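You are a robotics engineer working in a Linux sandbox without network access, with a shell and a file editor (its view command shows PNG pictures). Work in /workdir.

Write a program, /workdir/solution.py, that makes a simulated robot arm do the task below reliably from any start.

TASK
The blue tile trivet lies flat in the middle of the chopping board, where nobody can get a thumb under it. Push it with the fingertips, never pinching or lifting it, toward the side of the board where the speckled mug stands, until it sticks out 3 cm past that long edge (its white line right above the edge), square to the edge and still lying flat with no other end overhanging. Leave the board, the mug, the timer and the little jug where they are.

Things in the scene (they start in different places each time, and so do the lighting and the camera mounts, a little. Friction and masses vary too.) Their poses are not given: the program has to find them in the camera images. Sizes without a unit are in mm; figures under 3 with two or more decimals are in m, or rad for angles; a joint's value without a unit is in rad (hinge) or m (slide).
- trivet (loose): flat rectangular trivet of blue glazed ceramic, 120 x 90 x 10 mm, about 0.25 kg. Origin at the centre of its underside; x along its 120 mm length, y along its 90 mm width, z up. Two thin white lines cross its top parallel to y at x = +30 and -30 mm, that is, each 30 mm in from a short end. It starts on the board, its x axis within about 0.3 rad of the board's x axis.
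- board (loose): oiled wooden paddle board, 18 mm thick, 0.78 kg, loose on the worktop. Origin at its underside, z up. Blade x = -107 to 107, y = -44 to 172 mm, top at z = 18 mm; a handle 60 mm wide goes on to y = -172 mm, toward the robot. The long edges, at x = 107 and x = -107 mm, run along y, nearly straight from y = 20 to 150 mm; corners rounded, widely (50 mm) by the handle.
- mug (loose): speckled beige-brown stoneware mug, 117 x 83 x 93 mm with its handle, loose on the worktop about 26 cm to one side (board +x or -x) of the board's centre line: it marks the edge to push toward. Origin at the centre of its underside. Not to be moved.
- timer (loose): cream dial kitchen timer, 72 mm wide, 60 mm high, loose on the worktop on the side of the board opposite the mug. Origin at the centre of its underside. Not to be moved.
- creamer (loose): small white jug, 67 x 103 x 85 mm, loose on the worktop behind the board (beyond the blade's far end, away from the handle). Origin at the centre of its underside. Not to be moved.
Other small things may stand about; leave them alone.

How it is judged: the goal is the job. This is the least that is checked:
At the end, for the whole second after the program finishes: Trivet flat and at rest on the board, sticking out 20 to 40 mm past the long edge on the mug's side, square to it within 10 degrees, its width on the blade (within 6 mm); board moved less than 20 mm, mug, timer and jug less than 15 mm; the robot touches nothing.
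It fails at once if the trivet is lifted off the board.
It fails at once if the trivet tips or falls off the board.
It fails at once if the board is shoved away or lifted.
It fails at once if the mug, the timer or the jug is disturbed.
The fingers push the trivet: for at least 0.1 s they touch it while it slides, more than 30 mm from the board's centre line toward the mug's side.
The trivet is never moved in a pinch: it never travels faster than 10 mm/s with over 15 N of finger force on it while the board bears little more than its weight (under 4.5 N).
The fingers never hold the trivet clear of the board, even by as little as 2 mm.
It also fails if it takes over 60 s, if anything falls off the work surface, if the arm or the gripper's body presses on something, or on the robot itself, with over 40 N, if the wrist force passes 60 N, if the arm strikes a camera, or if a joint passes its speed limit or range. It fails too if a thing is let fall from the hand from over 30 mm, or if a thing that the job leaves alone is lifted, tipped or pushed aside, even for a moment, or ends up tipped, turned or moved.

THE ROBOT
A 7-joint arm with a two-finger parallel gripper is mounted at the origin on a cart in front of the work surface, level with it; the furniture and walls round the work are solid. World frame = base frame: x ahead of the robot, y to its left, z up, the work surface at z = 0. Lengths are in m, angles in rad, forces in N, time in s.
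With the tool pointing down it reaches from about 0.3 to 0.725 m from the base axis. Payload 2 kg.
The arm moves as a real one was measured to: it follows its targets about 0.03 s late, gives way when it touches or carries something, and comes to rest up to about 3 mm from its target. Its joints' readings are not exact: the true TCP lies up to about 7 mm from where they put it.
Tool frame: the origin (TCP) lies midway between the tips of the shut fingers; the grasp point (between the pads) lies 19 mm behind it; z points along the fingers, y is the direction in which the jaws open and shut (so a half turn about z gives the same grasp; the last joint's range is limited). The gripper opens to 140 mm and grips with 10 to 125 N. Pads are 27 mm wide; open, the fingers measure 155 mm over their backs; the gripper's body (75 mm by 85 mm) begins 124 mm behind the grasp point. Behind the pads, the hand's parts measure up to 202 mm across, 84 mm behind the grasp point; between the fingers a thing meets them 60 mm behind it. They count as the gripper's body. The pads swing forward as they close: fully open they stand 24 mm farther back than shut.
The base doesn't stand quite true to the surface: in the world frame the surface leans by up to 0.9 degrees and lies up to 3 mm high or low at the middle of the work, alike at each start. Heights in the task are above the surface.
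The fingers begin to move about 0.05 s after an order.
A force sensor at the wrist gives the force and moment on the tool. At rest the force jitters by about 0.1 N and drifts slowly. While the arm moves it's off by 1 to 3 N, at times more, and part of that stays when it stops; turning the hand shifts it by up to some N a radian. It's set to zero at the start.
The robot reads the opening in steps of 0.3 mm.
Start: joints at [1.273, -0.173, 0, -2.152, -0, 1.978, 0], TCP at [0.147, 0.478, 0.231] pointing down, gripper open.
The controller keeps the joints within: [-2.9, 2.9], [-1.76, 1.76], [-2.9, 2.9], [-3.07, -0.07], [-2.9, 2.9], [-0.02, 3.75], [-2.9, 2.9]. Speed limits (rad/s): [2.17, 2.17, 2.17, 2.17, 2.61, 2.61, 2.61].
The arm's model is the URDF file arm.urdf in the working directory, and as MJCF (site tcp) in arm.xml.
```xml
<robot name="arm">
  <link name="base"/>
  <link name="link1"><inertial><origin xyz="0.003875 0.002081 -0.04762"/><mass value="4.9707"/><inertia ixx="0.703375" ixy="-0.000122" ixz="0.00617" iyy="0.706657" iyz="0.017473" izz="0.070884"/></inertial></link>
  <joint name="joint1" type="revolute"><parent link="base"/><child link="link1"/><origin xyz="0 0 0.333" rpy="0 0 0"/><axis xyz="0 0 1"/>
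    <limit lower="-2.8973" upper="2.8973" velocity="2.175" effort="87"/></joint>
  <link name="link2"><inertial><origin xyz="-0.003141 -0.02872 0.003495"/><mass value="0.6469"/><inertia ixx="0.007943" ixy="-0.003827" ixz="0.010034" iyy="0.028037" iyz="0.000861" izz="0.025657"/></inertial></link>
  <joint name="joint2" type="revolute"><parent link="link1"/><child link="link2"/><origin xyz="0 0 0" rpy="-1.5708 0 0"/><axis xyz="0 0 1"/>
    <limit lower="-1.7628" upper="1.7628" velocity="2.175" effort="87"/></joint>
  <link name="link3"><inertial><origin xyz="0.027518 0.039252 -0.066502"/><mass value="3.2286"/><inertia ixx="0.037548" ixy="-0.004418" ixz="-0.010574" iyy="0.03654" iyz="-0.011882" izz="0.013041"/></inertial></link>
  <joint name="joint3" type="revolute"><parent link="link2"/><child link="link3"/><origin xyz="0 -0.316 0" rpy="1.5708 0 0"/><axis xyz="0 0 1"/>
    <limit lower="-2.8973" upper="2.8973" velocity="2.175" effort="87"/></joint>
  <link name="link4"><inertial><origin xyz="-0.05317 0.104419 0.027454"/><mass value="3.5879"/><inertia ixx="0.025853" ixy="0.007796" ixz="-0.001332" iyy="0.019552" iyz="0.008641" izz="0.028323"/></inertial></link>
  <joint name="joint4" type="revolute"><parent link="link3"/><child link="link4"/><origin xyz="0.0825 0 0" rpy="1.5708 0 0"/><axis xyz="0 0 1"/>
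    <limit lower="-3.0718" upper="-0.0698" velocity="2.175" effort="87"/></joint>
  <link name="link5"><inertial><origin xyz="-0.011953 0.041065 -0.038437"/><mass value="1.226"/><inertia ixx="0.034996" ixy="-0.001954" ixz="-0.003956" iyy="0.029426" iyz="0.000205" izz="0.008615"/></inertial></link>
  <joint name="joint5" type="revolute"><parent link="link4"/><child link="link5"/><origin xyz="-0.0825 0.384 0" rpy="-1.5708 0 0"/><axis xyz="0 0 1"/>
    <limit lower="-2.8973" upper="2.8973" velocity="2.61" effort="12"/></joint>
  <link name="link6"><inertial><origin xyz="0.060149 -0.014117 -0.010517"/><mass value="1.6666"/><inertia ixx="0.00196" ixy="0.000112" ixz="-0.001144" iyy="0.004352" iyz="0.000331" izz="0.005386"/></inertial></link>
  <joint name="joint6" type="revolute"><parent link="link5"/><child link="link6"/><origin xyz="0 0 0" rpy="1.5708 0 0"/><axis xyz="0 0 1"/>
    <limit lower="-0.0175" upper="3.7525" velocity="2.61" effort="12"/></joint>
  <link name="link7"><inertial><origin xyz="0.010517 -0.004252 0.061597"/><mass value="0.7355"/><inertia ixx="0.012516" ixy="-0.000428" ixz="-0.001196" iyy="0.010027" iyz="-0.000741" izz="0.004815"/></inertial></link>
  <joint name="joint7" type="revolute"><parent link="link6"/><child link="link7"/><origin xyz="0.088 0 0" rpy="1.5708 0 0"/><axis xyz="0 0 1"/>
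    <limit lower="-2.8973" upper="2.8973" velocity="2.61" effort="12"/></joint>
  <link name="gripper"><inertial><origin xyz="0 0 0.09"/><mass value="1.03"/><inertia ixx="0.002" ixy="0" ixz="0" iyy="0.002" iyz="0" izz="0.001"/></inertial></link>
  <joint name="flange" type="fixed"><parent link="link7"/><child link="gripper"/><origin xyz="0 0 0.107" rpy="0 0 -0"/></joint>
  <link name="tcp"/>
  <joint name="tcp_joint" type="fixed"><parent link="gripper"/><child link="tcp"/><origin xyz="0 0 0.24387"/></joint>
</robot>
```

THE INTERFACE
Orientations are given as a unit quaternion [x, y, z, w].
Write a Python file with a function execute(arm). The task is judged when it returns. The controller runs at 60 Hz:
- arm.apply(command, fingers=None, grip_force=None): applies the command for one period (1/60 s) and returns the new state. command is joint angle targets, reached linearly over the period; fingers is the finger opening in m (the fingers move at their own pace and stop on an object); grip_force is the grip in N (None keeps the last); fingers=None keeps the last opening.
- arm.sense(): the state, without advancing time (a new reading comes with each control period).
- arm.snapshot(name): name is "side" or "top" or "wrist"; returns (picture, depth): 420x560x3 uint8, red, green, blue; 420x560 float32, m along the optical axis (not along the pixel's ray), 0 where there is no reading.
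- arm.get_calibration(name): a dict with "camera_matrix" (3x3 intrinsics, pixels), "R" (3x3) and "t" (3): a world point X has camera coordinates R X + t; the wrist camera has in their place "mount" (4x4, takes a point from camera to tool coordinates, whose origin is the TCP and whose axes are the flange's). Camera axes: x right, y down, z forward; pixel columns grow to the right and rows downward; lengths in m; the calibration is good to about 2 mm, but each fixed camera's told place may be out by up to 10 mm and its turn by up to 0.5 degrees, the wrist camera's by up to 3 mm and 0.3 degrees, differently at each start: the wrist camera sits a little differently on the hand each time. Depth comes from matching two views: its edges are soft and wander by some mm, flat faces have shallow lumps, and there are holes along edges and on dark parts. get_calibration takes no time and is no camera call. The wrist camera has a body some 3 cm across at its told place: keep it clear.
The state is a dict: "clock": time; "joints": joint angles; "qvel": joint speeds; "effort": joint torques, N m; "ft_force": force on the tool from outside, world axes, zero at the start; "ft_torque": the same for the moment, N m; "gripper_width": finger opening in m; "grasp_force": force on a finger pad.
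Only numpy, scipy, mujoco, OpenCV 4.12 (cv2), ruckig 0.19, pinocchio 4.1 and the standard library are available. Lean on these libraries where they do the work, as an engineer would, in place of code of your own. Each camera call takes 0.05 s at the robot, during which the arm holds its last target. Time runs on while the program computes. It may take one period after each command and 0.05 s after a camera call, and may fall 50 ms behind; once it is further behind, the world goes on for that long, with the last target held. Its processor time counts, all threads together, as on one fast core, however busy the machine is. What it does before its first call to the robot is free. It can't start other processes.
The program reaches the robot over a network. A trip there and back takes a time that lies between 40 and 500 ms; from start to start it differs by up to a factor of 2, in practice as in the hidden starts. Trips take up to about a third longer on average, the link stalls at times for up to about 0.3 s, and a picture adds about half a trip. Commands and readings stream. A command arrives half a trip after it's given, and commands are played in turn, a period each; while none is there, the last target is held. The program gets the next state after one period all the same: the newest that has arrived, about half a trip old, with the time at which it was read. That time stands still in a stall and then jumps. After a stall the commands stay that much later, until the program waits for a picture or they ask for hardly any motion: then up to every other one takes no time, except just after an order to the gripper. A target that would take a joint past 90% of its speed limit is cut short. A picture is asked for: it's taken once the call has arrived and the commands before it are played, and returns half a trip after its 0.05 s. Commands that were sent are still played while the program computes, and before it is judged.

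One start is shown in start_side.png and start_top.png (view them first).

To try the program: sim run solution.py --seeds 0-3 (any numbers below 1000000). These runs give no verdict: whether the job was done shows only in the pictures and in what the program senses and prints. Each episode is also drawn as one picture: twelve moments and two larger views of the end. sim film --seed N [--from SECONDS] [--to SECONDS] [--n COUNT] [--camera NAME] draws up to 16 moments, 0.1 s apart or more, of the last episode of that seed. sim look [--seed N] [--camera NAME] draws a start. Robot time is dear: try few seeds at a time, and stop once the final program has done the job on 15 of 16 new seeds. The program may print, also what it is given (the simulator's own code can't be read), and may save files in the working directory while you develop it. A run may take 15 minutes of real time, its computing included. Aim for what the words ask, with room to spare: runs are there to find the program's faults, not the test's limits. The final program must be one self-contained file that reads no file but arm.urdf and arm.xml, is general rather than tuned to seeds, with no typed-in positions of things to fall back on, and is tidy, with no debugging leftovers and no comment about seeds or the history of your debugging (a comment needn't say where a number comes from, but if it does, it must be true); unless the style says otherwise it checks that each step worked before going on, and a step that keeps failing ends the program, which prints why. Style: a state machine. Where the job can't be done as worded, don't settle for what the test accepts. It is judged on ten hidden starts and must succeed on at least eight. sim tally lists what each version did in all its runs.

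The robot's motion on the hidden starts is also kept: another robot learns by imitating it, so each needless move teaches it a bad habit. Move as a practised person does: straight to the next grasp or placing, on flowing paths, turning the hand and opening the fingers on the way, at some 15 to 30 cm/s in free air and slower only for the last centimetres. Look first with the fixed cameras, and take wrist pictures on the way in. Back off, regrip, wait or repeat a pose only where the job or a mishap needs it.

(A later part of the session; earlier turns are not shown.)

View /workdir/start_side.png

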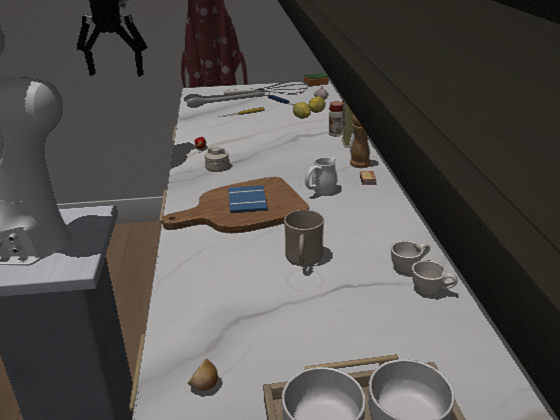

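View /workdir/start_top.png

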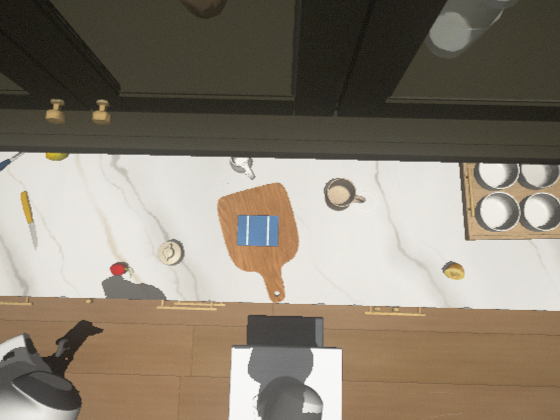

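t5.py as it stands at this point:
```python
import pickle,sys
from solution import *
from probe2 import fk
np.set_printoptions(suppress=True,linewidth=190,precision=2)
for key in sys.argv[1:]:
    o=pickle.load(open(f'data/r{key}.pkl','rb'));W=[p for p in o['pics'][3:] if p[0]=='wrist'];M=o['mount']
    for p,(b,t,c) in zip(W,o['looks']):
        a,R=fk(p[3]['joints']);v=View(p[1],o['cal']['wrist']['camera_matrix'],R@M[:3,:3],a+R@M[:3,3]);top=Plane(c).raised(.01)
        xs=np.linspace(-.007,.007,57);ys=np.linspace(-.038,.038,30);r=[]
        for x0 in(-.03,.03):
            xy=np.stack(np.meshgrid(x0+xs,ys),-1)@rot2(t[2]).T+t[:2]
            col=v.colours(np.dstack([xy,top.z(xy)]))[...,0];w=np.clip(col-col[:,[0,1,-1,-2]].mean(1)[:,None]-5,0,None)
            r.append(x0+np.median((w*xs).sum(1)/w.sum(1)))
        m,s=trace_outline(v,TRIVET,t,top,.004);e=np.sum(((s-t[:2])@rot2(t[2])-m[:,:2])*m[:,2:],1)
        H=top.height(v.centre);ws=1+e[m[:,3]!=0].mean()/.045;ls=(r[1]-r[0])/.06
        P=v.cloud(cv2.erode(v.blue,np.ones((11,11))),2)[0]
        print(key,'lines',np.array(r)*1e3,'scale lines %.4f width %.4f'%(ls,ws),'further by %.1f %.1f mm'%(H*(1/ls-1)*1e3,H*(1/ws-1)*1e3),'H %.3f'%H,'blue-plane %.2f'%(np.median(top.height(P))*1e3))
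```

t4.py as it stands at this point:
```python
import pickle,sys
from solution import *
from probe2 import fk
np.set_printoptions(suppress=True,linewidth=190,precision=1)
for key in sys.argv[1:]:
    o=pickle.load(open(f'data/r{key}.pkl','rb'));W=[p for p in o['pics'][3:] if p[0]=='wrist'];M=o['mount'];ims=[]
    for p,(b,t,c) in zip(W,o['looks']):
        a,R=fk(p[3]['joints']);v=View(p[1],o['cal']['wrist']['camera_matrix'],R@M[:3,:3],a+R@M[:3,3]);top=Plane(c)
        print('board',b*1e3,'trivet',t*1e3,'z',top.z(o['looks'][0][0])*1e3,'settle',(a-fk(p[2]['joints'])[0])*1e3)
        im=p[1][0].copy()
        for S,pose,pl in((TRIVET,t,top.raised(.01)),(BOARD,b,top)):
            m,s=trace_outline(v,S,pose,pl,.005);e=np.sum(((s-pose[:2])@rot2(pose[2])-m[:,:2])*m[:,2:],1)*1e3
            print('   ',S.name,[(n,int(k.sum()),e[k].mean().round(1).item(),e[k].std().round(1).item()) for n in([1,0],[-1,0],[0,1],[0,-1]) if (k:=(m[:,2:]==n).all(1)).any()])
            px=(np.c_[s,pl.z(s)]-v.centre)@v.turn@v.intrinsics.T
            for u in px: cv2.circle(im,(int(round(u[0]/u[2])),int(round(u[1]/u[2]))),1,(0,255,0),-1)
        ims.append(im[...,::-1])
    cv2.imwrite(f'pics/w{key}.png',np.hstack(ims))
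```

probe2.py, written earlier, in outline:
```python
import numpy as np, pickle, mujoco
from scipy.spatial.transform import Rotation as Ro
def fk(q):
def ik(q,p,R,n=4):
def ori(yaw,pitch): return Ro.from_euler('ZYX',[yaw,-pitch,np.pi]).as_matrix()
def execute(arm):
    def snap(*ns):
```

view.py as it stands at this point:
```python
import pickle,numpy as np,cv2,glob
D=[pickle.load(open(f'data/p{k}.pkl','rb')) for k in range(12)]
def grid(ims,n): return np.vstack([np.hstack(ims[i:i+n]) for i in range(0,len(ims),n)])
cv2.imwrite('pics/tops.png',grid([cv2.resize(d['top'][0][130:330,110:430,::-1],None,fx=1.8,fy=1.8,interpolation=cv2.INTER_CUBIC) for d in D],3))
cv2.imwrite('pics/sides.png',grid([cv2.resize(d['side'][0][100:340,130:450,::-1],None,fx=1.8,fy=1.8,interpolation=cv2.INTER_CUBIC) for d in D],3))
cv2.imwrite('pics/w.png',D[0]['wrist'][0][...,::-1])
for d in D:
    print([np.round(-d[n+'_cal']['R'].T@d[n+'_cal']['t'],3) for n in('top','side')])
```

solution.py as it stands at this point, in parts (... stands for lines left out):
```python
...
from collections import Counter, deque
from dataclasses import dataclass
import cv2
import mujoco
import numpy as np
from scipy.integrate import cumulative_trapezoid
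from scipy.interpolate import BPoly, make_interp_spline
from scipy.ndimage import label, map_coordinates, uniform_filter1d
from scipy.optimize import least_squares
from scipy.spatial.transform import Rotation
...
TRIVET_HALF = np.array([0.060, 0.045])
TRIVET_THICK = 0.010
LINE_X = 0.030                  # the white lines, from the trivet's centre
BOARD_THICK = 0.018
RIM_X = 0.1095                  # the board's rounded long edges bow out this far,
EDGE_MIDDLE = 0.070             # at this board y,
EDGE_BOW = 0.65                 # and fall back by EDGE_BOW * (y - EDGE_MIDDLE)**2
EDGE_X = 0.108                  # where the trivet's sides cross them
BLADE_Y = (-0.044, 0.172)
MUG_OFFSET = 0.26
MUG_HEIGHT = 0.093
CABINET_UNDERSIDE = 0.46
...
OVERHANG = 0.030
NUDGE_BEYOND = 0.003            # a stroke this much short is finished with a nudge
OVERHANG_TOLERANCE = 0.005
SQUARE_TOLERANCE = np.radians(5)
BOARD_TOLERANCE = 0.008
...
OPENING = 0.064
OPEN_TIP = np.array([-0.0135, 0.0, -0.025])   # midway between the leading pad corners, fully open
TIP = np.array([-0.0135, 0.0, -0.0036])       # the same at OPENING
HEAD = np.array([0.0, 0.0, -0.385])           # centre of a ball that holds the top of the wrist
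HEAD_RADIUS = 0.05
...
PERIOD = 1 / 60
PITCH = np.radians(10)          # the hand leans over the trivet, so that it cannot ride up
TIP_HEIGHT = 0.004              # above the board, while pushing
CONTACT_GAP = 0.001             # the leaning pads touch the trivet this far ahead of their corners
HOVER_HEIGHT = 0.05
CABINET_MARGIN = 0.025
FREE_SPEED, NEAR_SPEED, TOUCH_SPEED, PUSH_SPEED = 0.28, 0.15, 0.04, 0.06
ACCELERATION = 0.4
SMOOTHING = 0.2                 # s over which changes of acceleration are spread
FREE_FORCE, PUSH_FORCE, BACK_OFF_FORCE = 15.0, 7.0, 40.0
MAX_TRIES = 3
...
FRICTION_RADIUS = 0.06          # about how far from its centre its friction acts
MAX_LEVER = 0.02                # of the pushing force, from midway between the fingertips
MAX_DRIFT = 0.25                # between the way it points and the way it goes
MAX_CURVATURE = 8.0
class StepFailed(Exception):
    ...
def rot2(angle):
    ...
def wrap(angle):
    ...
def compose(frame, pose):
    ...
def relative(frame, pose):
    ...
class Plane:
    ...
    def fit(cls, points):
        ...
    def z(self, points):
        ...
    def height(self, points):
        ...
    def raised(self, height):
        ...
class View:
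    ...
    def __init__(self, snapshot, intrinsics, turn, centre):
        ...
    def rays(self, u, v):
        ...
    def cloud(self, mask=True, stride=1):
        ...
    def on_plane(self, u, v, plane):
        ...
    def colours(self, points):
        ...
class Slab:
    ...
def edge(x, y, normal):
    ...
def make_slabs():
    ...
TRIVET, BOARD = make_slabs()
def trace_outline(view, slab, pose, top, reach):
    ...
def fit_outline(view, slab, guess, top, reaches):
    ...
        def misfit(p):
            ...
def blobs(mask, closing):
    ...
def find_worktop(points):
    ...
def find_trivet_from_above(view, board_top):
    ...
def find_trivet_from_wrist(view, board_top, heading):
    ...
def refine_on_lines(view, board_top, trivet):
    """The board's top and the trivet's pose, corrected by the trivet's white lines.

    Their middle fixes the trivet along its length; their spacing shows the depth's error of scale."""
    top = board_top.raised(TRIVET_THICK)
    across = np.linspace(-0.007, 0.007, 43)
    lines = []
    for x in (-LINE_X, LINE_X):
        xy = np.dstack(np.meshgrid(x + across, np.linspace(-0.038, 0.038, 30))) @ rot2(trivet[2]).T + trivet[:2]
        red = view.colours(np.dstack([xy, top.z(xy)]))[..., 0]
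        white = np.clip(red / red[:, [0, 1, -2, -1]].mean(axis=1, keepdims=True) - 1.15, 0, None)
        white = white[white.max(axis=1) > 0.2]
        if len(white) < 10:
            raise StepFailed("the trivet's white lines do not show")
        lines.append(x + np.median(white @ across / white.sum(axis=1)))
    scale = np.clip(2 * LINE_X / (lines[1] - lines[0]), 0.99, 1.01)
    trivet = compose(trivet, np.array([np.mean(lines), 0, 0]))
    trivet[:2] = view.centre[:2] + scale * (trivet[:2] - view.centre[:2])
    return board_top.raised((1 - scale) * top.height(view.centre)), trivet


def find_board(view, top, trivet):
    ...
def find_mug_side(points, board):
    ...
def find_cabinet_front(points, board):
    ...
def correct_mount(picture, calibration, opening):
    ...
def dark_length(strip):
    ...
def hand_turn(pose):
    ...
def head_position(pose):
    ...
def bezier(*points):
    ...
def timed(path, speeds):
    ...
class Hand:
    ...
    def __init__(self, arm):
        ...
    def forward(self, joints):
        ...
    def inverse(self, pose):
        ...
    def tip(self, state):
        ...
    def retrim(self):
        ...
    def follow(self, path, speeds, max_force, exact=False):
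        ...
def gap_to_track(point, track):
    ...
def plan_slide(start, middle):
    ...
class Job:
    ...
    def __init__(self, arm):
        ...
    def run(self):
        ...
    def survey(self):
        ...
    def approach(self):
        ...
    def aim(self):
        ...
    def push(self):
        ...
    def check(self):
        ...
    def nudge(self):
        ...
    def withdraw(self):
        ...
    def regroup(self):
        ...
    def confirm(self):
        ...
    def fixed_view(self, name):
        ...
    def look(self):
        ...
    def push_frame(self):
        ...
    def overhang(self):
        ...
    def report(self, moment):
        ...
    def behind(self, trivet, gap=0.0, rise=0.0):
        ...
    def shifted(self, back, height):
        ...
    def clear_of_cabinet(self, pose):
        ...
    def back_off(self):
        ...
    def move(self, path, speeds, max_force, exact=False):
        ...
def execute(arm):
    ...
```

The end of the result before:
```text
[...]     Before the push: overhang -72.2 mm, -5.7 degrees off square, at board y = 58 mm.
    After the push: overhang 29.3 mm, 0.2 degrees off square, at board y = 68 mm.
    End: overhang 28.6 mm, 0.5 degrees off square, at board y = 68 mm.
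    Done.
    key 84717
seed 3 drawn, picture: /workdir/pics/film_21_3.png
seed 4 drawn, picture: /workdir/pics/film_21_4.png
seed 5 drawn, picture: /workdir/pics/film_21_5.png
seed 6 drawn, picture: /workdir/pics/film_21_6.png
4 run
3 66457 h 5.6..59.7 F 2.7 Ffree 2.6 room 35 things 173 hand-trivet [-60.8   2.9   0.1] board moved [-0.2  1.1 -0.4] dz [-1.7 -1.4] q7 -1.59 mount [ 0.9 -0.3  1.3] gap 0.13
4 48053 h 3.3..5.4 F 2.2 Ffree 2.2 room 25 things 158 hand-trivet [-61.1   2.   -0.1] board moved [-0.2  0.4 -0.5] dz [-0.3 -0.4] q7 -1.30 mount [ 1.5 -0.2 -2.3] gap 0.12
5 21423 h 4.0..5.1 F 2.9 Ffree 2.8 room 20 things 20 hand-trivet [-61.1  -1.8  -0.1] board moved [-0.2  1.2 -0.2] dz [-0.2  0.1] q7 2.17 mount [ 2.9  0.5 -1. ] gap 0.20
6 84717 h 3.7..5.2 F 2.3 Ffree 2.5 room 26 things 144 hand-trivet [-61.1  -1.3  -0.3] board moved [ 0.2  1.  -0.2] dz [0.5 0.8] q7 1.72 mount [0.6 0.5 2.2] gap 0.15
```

```bash
cd /workdir; sed -i 's/P\[:,2\]>.04/P[:,2]>.052/; s/h<.0055/h<h.min()+.001/' an.py; python an.py; python t5.py 66457 48053 21423 84717; python - <<'E'
import pickle,numpy as np
for k in '66457 48053 21423 84717'.split():
    o=pickle.load(open(f'data/r{k}.pkl','rb'));print(k,[(l[2]*1e3).round(1) for l in o['looks']])
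E
python t4.py 66457 21423 >/dev/null; python -c "
import cv2,numpy as np
cv2.imwrite('pics/w.png',np.vstack([cv2.imread('pics/w%s.png'%k) for k in ('66457','21423')]))"
```

View /workdir/pics/film_21_5.png

View /workdir/pics/w.png

```text
3 66457 h 5.6..7.0 F 2.7 Ffree 2.6 room 35 things 177 hand-trivet [-60.8   2.9   0.1] board moved [-0.2  1.1 -0.4] dz [-1.7 -1.4] q7 -1.59 mount [ 0.9 -0.3  1.3] gap 0.13
4 48053 h 3.3..4.9 F 2.2 Ffree 2.2 room 25 things 166 hand-trivet [-61.1   2.   -0.1] board moved [-0.2  0.4 -0.5] dz [-0.3 -0.4] q7 -1.30 mount [ 1.5 -0.2 -2.3] gap 0.12
5 21423 h 4.0..5.1 F 2.9 Ffree 2.8 room 20 things 153 hand-trivet [-61.1  -1.8  -0.1] board moved [-0.2  1.2 -0.2] dz [-0.2  0.1] q7 2.17 mount [ 2.9  0.5 -1. ] gap 0.20
6 84717 h 3.7..4.6 F 2.3 Ffree 2.5 room 26 things 165 hand-trivet [-61.1  -1.3  -0.3] board moved [ 0.2  1.  -0.2] dz [0.5 0.8] q7 1.72 mount [0.6 0.5 2.2] gap 0.15
66457 lines [-30.18  30.4 ] scale lines 1.0098 width 0.9876 further by -2.5 3.2 mm H 0.254 blue-plane -2.50
66457 lines [-30.    29.99] scale lines 0.9999 width 0.9906 further by 0.0 1.9 mm H 0.201 blue-plane -0.85
66457 lines [-30.  30.] scale lines 1.0000 width 0.9924 further by -0.0 1.9 mm H 0.245 blue-plane -0.84
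48053 lines [-30.    30.01] scale lines 1.0001 width 0.9900 further by -0.0 2.5 mm H 0.247 blue-plane -0.11
48053 lines [-30.01  30.01] scale lines 1.0003 width 0.9892 further by -0.1 2.2 mm H 0.205 blue-plane 0.02
48053 lines [-30.  30.] scale lines 1.0000 width 0.9904 further by -0.0 2.4 mm H 0.249 blue-plane 0.17
21423 lines [-30.  30.] scale lines 1.0000 width 0.9928 further by -0.0 1.8 mm H 0.246 blue-plane -1.21
21423 lines [-29.97  30.  ] scale lines 0.9995 width 0.9903 further by 0.1 2.0 mm H 0.202 blue-plane -1.05
21423 lines [-30.  30.] scale lines 1.0000 width 0.9897 further by 0.0 2.5 mm H 0.246 blue-plane -1.28
84717 lines [-30.01  30.  ] scale lines 1.0002 width 0.9939 further by -0.0 1.5 mm H 0.246 blue-plane -1.68
84717 lines [-30.    30.01] scale lines 1.0002 width 0.9908 further by -0.0 1.8 mm H 0.198 blue-plane -1.34
84717 lines [-30.  30.] scale lines 1.0000 width 0.9921 further by 0.0 1.9 mm H 0.242 blue-plane -1.71
66457 [array([14.9, 10.6, 11.8]), array([13.7,  8. , 10.4]), array([14. ,  8.2, 10.6])]
48053 [array([14.7, 10.1, 10.7]), array([14. ,  8.1, 10.6]), array([13.6,  8.5, 10.7])]
21423 [array([14.5, 11.8, 10.2]), array([14. , 14.3, 10. ]), array([14.3, 14.2, 10.1])]
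84717 [array([10.9,  8.8, 11.5]), array([11.3, 11.9, 11.7]), array([11.2, 10.9, 12. ])]
```

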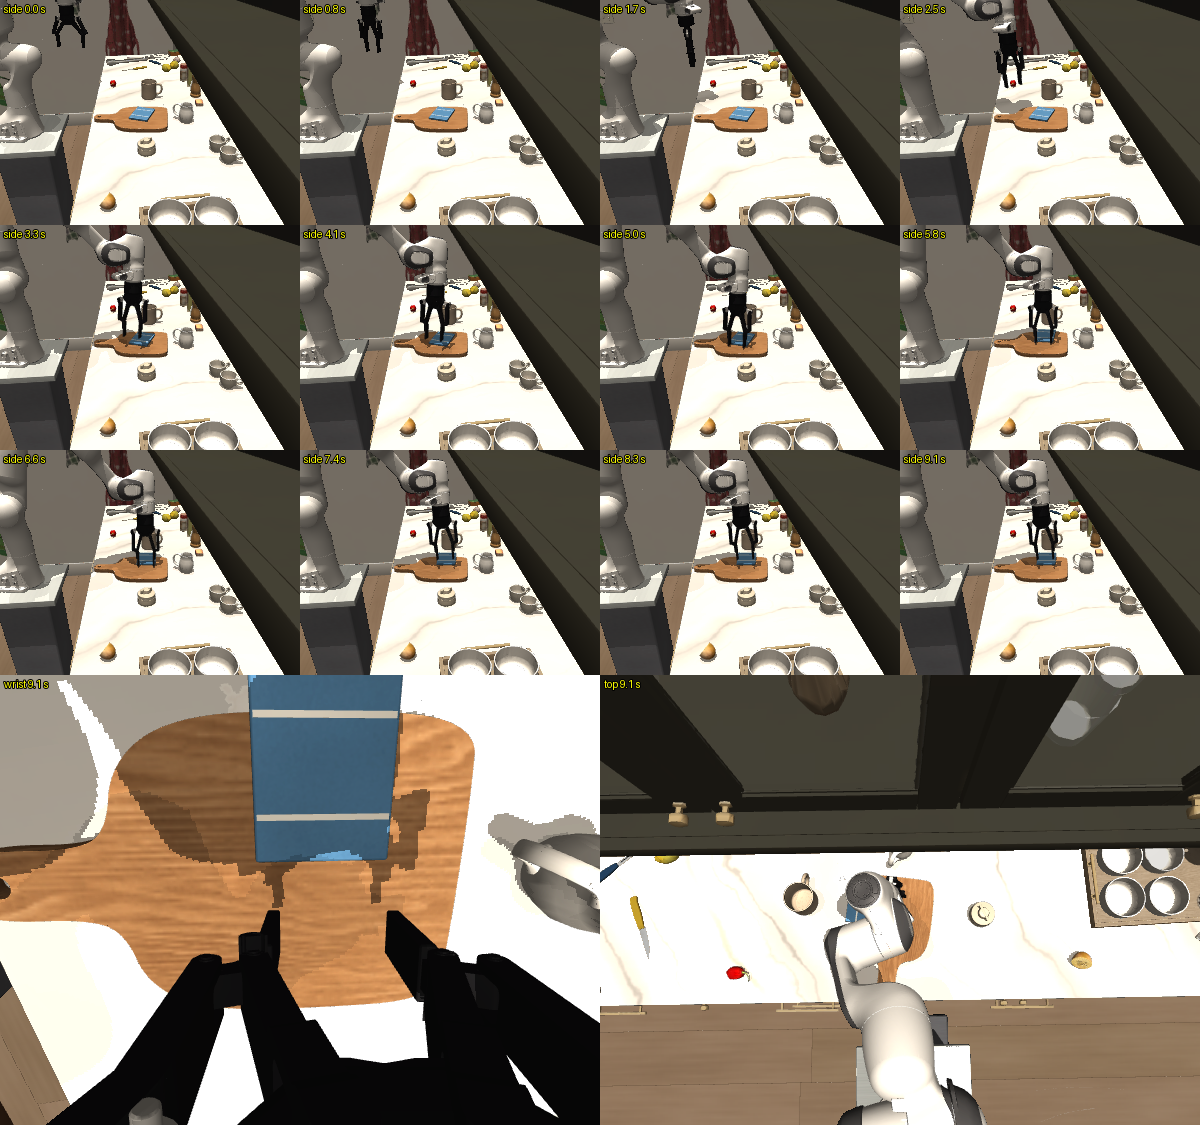

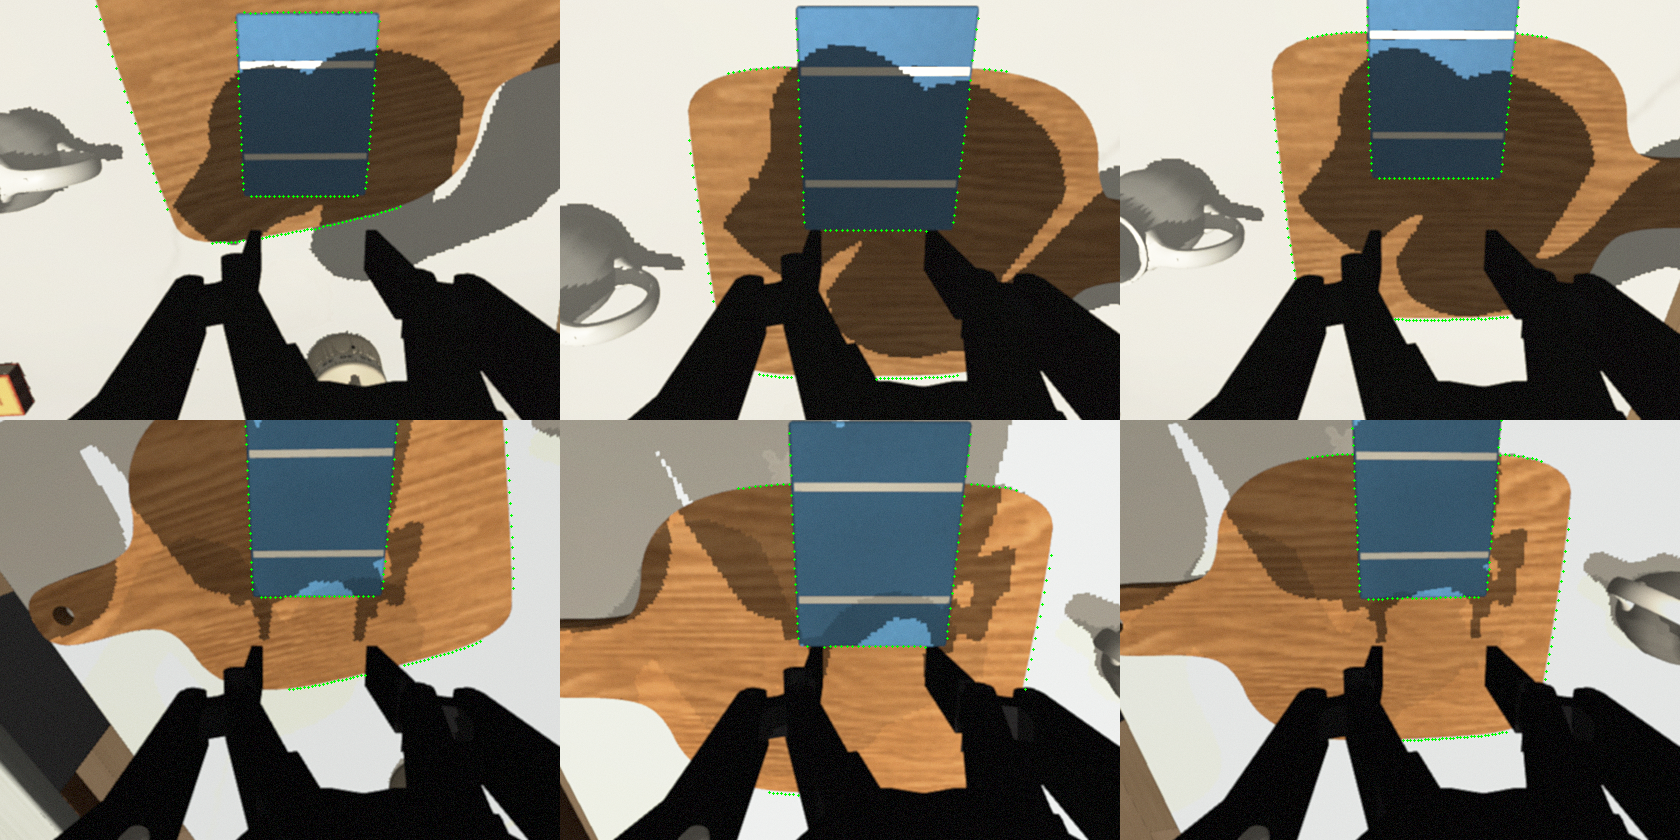

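```bash
cd /workdir; python - <<'E'
s=open('solution.py').read()
def rep(a,b):
    global s
    assert s.count(a)==1,a
    s=s.replace(a,b)
rep("""        red = view.colours(np.dstack([xy, top.z(xy)]))[..., 0]
        white = np.clip(red / red[:, [0, 1, -2, -1]].mean(axis=1, keepdims=True) - 1.15, 0, None)
        white = white[white.max(axis=1) > 0.2]
        if len(white) < 10:
            raise StepFailed("the trivet's white lines do not show")
""","""        colour = view.colours(np.dstack([xy, top.z(xy)]))
        pale = (colour[..., 0] + 1) / (colour[..., 2] + 1)
        white = np.clip(pale - pale[:, [0, 1, -2, -1]].mean(axis=1, keepdims=True) - 0.1, 0, None)
        evenly_lit = np.abs(np.log((colour[:, :4, 2] + 1).sum(axis=1) / (colour[:, -4:, 2] + 1).sum(axis=1))) < 0.15
        white = white[evenly_lit & (white.max(axis=1) > 0.1)]
        if len(white) < 4:
            return board_top, trivet
""")
rep("""    Their middle fixes the trivet along its length; their spacing shows the depth's error of scale.\"\"\"""","""    Their middle fixes the trivet along its length; their spacing shows the depth's error of scale.
    Nothing is corrected if glare or a shadow's edge spoils a line.\"\"\"""")
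open('solution.py','w').write(s)
E
cat > t7.py <<'E'
import pickle,sys,glob,time
from solution import *
from probe2 import fk
np.set_printoptions(suppress=True,linewidth=190,precision=1)
for f in sorted(glob.glob('data/r*.pkl')):
    o=pickle.load(open(f,'rb'));W=[p for p in o['pics'][3:] if p[0]=='wrist'];M=o['mount'];r=[]
    for p,(b,t,c) in zip(W,o['looks']):
        a,R=fk(p[3]['joints']);v=View(p[1],o['cal']['wrist']['camera_matrix'],R@M[:3,:3],a+R@M[:3,3])
        P=v.cloud(cv2.erode(v.wood,np.ones((9,9),np.uint8)),3)[0];top=Plane.fit(P[abs(Plane(c).height(P))<.03])
        t0=find_trivet_from_wrist(v,top,t[2]);top2,t1=refine_on_lines(v,top,t0)
        r.append('%.2f%% dx %.1f'%((top2.coef[2]-top.coef[2])/top.height(v.centre)*100,relative(t0,t1)[0]*1e3))
    print(f,r)
E
python t7.py; cat solution.py tail.txt > dev.py; sim run dev.py --seeds 7-12 > out.txt; grep -v -e drawn -e printed out.txt; python an.py
```

```text
data/r21423.pkl ['0.48% dx -0.2', '0.52% dx -0.2', '0.50% dx -0.2']
data/r48053.pkl ['-0.12% dx -0.7', '-0.09% dx -0.8', '-0.12% dx -0.6']
data/r66457.pkl ['0.34% dx 0.0', '0.39% dx -0.1', '0.27% dx -0.2']
data/r84717.pkl ['0.61% dx 0.1', '0.65% dx 0.0', '0.66% dx 0.0']
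seed 7: ran (9.02 s)
  peaks (forces smoothed over 0.04 s; joint_speed as a share of its limit): {'wrist_N': 1.29, 'joint_speed': 0.36}
    Start: overhang -57.7 mm, 11.0 degrees off square, at board y = 67 mm.
    Before the push: overhang -57.3 mm, 10.9 degrees off square, at board y = 66 mm.
    After the push: overhang 30.4 mm, 0.7 degrees off square, at board y = 69 mm.
    End: overhang 29.9 mm, 0.5 degrees off square, at board y = 69 mm.
    Done.
    key 70504
seed 8: ran (8.72 s)
  peaks (forces smoothed over 0.04 s; joint_speed as a share of its limit): {'wrist_N': 7.29, 'joint_speed': 0.46}
    Start: overhang -29.3 mm, -4.4 degrees off square, at board y = 53 mm.
    Before the push: overhang -28.5 mm, -4.3 degrees off square, at board y = 52 mm.
    After the push: overhang 30.6 mm, 0.2 degrees off square, at board y = 62 mm.
    End: overhang 29.9 mm, 0.1 degrees off square, at board y = 62 mm.
    Done.
    key 64786
seed 9: ran (9.77 s)
  peaks (forces smoothed over 0.04 s; joint_speed as a share of its limit): {'wrist_N': 2.03, 'joint_speed': 0.31}
    Start: overhang -58.9 mm, 14.4 degrees off square, at board y = 68 mm.
    Before the push: overhang -58.5 mm, 14.4 degrees off square, at board y = 66 mm.
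    After the push: overhang 29.4 mm, 0.2 degrees off square, at board y = 66 mm.
    End: overhang 28.6 mm, 0.5 degrees off square, at board y = 66 mm.
    Done.
    key 60018
seed 10: ran (9.38 s)
  peaks (forces smoothed over 0.04 s; joint_speed as a share of its limit): {'wrist_N': 4.29, 'joint_speed': 0.37}
    Start: overhang -47.0 mm, 11.6 degrees off square, at board y = 46 mm.
    Before the push: overhang -46.6 mm, 11.7 degrees off square, at board y = 45 mm.
    After the push: overhang 30.2 mm, 0.4 degrees off square, at board y = 70 mm.
    End: overhang 29.5 mm, 0.2 degrees off square, at board y = 70 mm.
    Done.
    key 05217
seed 11: ran (9.2 s)
  peaks (forces smoothed over 0.04 s; joint_speed as a share of its limit): {'wrist_N': 1.41, 'joint_speed': 0.31}
    Start: overhang -65.5 mm, -12.7 degrees off square, at board y = 68 mm.
    Before the push: overhang -64.8 mm, -12.7 degrees off square, at board y = 67 mm.
    After the push: overhang 29.0 mm, 0.4 degrees off square, at board y = 69 mm.
    End: overhang 28.4 mm, 0.3 degrees off square, at board y = 69 mm.
    Done.
    key 95173
seed 12: ran (9.03 s)
  peaks (forces smoothed over 0.04 s; joint_speed as a share of its limit): {'wrist_N': 2.6, 'joint_speed': 0.39}
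    Start: overhang -40.8 mm, -13.3 degrees off square, at board y = 48 mm.
    Before the push: overhang -39.8 mm, -13.2 degrees off square, at board y = 47 mm.
    After the push: overhang 29.3 mm, 0.2 degrees off square, at board y = 69 mm.
    End: overhang 28.5 mm, 0.5 degrees off square, at board y = 69 mm.
    Done.
    key 77423
6 run
7 70504 h 3.9..4.7 F 1.5 Ffree 2.4 room 26 things 143 hand-trivet [-61.1   2.   -0.1] board moved [-0.3  0.1 -0.3] dz [-0.1  0.1] q7 -1.60 mount [ 0.6 -1.   0.9] gap 0.16
8 64786 h 3.9..5.4 F 2.2 Ffree 8.3 room 27 things 170 hand-trivet [-61.1   2.4   0.3] board moved [-0.3  0.7 -0.4] dz [-0.2 -0.1] q7 -1.64 mount [-0.1 -1.1  0.8] gap 0.38
9 60018 h 3.5..4.8 F 3.1 Ffree 2.8 room 12 things 154 hand-trivet [-61.   -1.3  -0.3] board moved [ 0.   0.9 -0.3] dz [-0.1  0. ] q7 1.20 mount [1.  1.1 0.6] gap 0.18
10 05217 h 4.7..5.5 F 2.0 Ffree 5.2 room 26 things 155 hand-trivet [-61.    1.1   0. ] board moved [-0.5  0.  -0.2] dz [-0.6 -0.3] q7 -1.81 mount [-0.7 -2.3 -1.5] gap 0.29
11 95173 h 3.6..4.8 F 2.3 Ffree 3.0 room 30 things 131 hand-trivet [-61.    1.3  -0. ] board moved [-0.5 -0.2 -0.3] dz [0.  0.2] q7 -1.22 mount [-1.4  1.  -0.9] gap 0.13
12 77423 h 3.8..5.0 F 3.5 Ffree 3.1 room 26 things 154 hand-trivet [-60.8  -1.6  -0.2] board moved [-0.3  1.3 -0.3] dz [-0.1  0.2] q7 2.23 mount [ 1.6 -0.7  2. ] gap 0.14
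```

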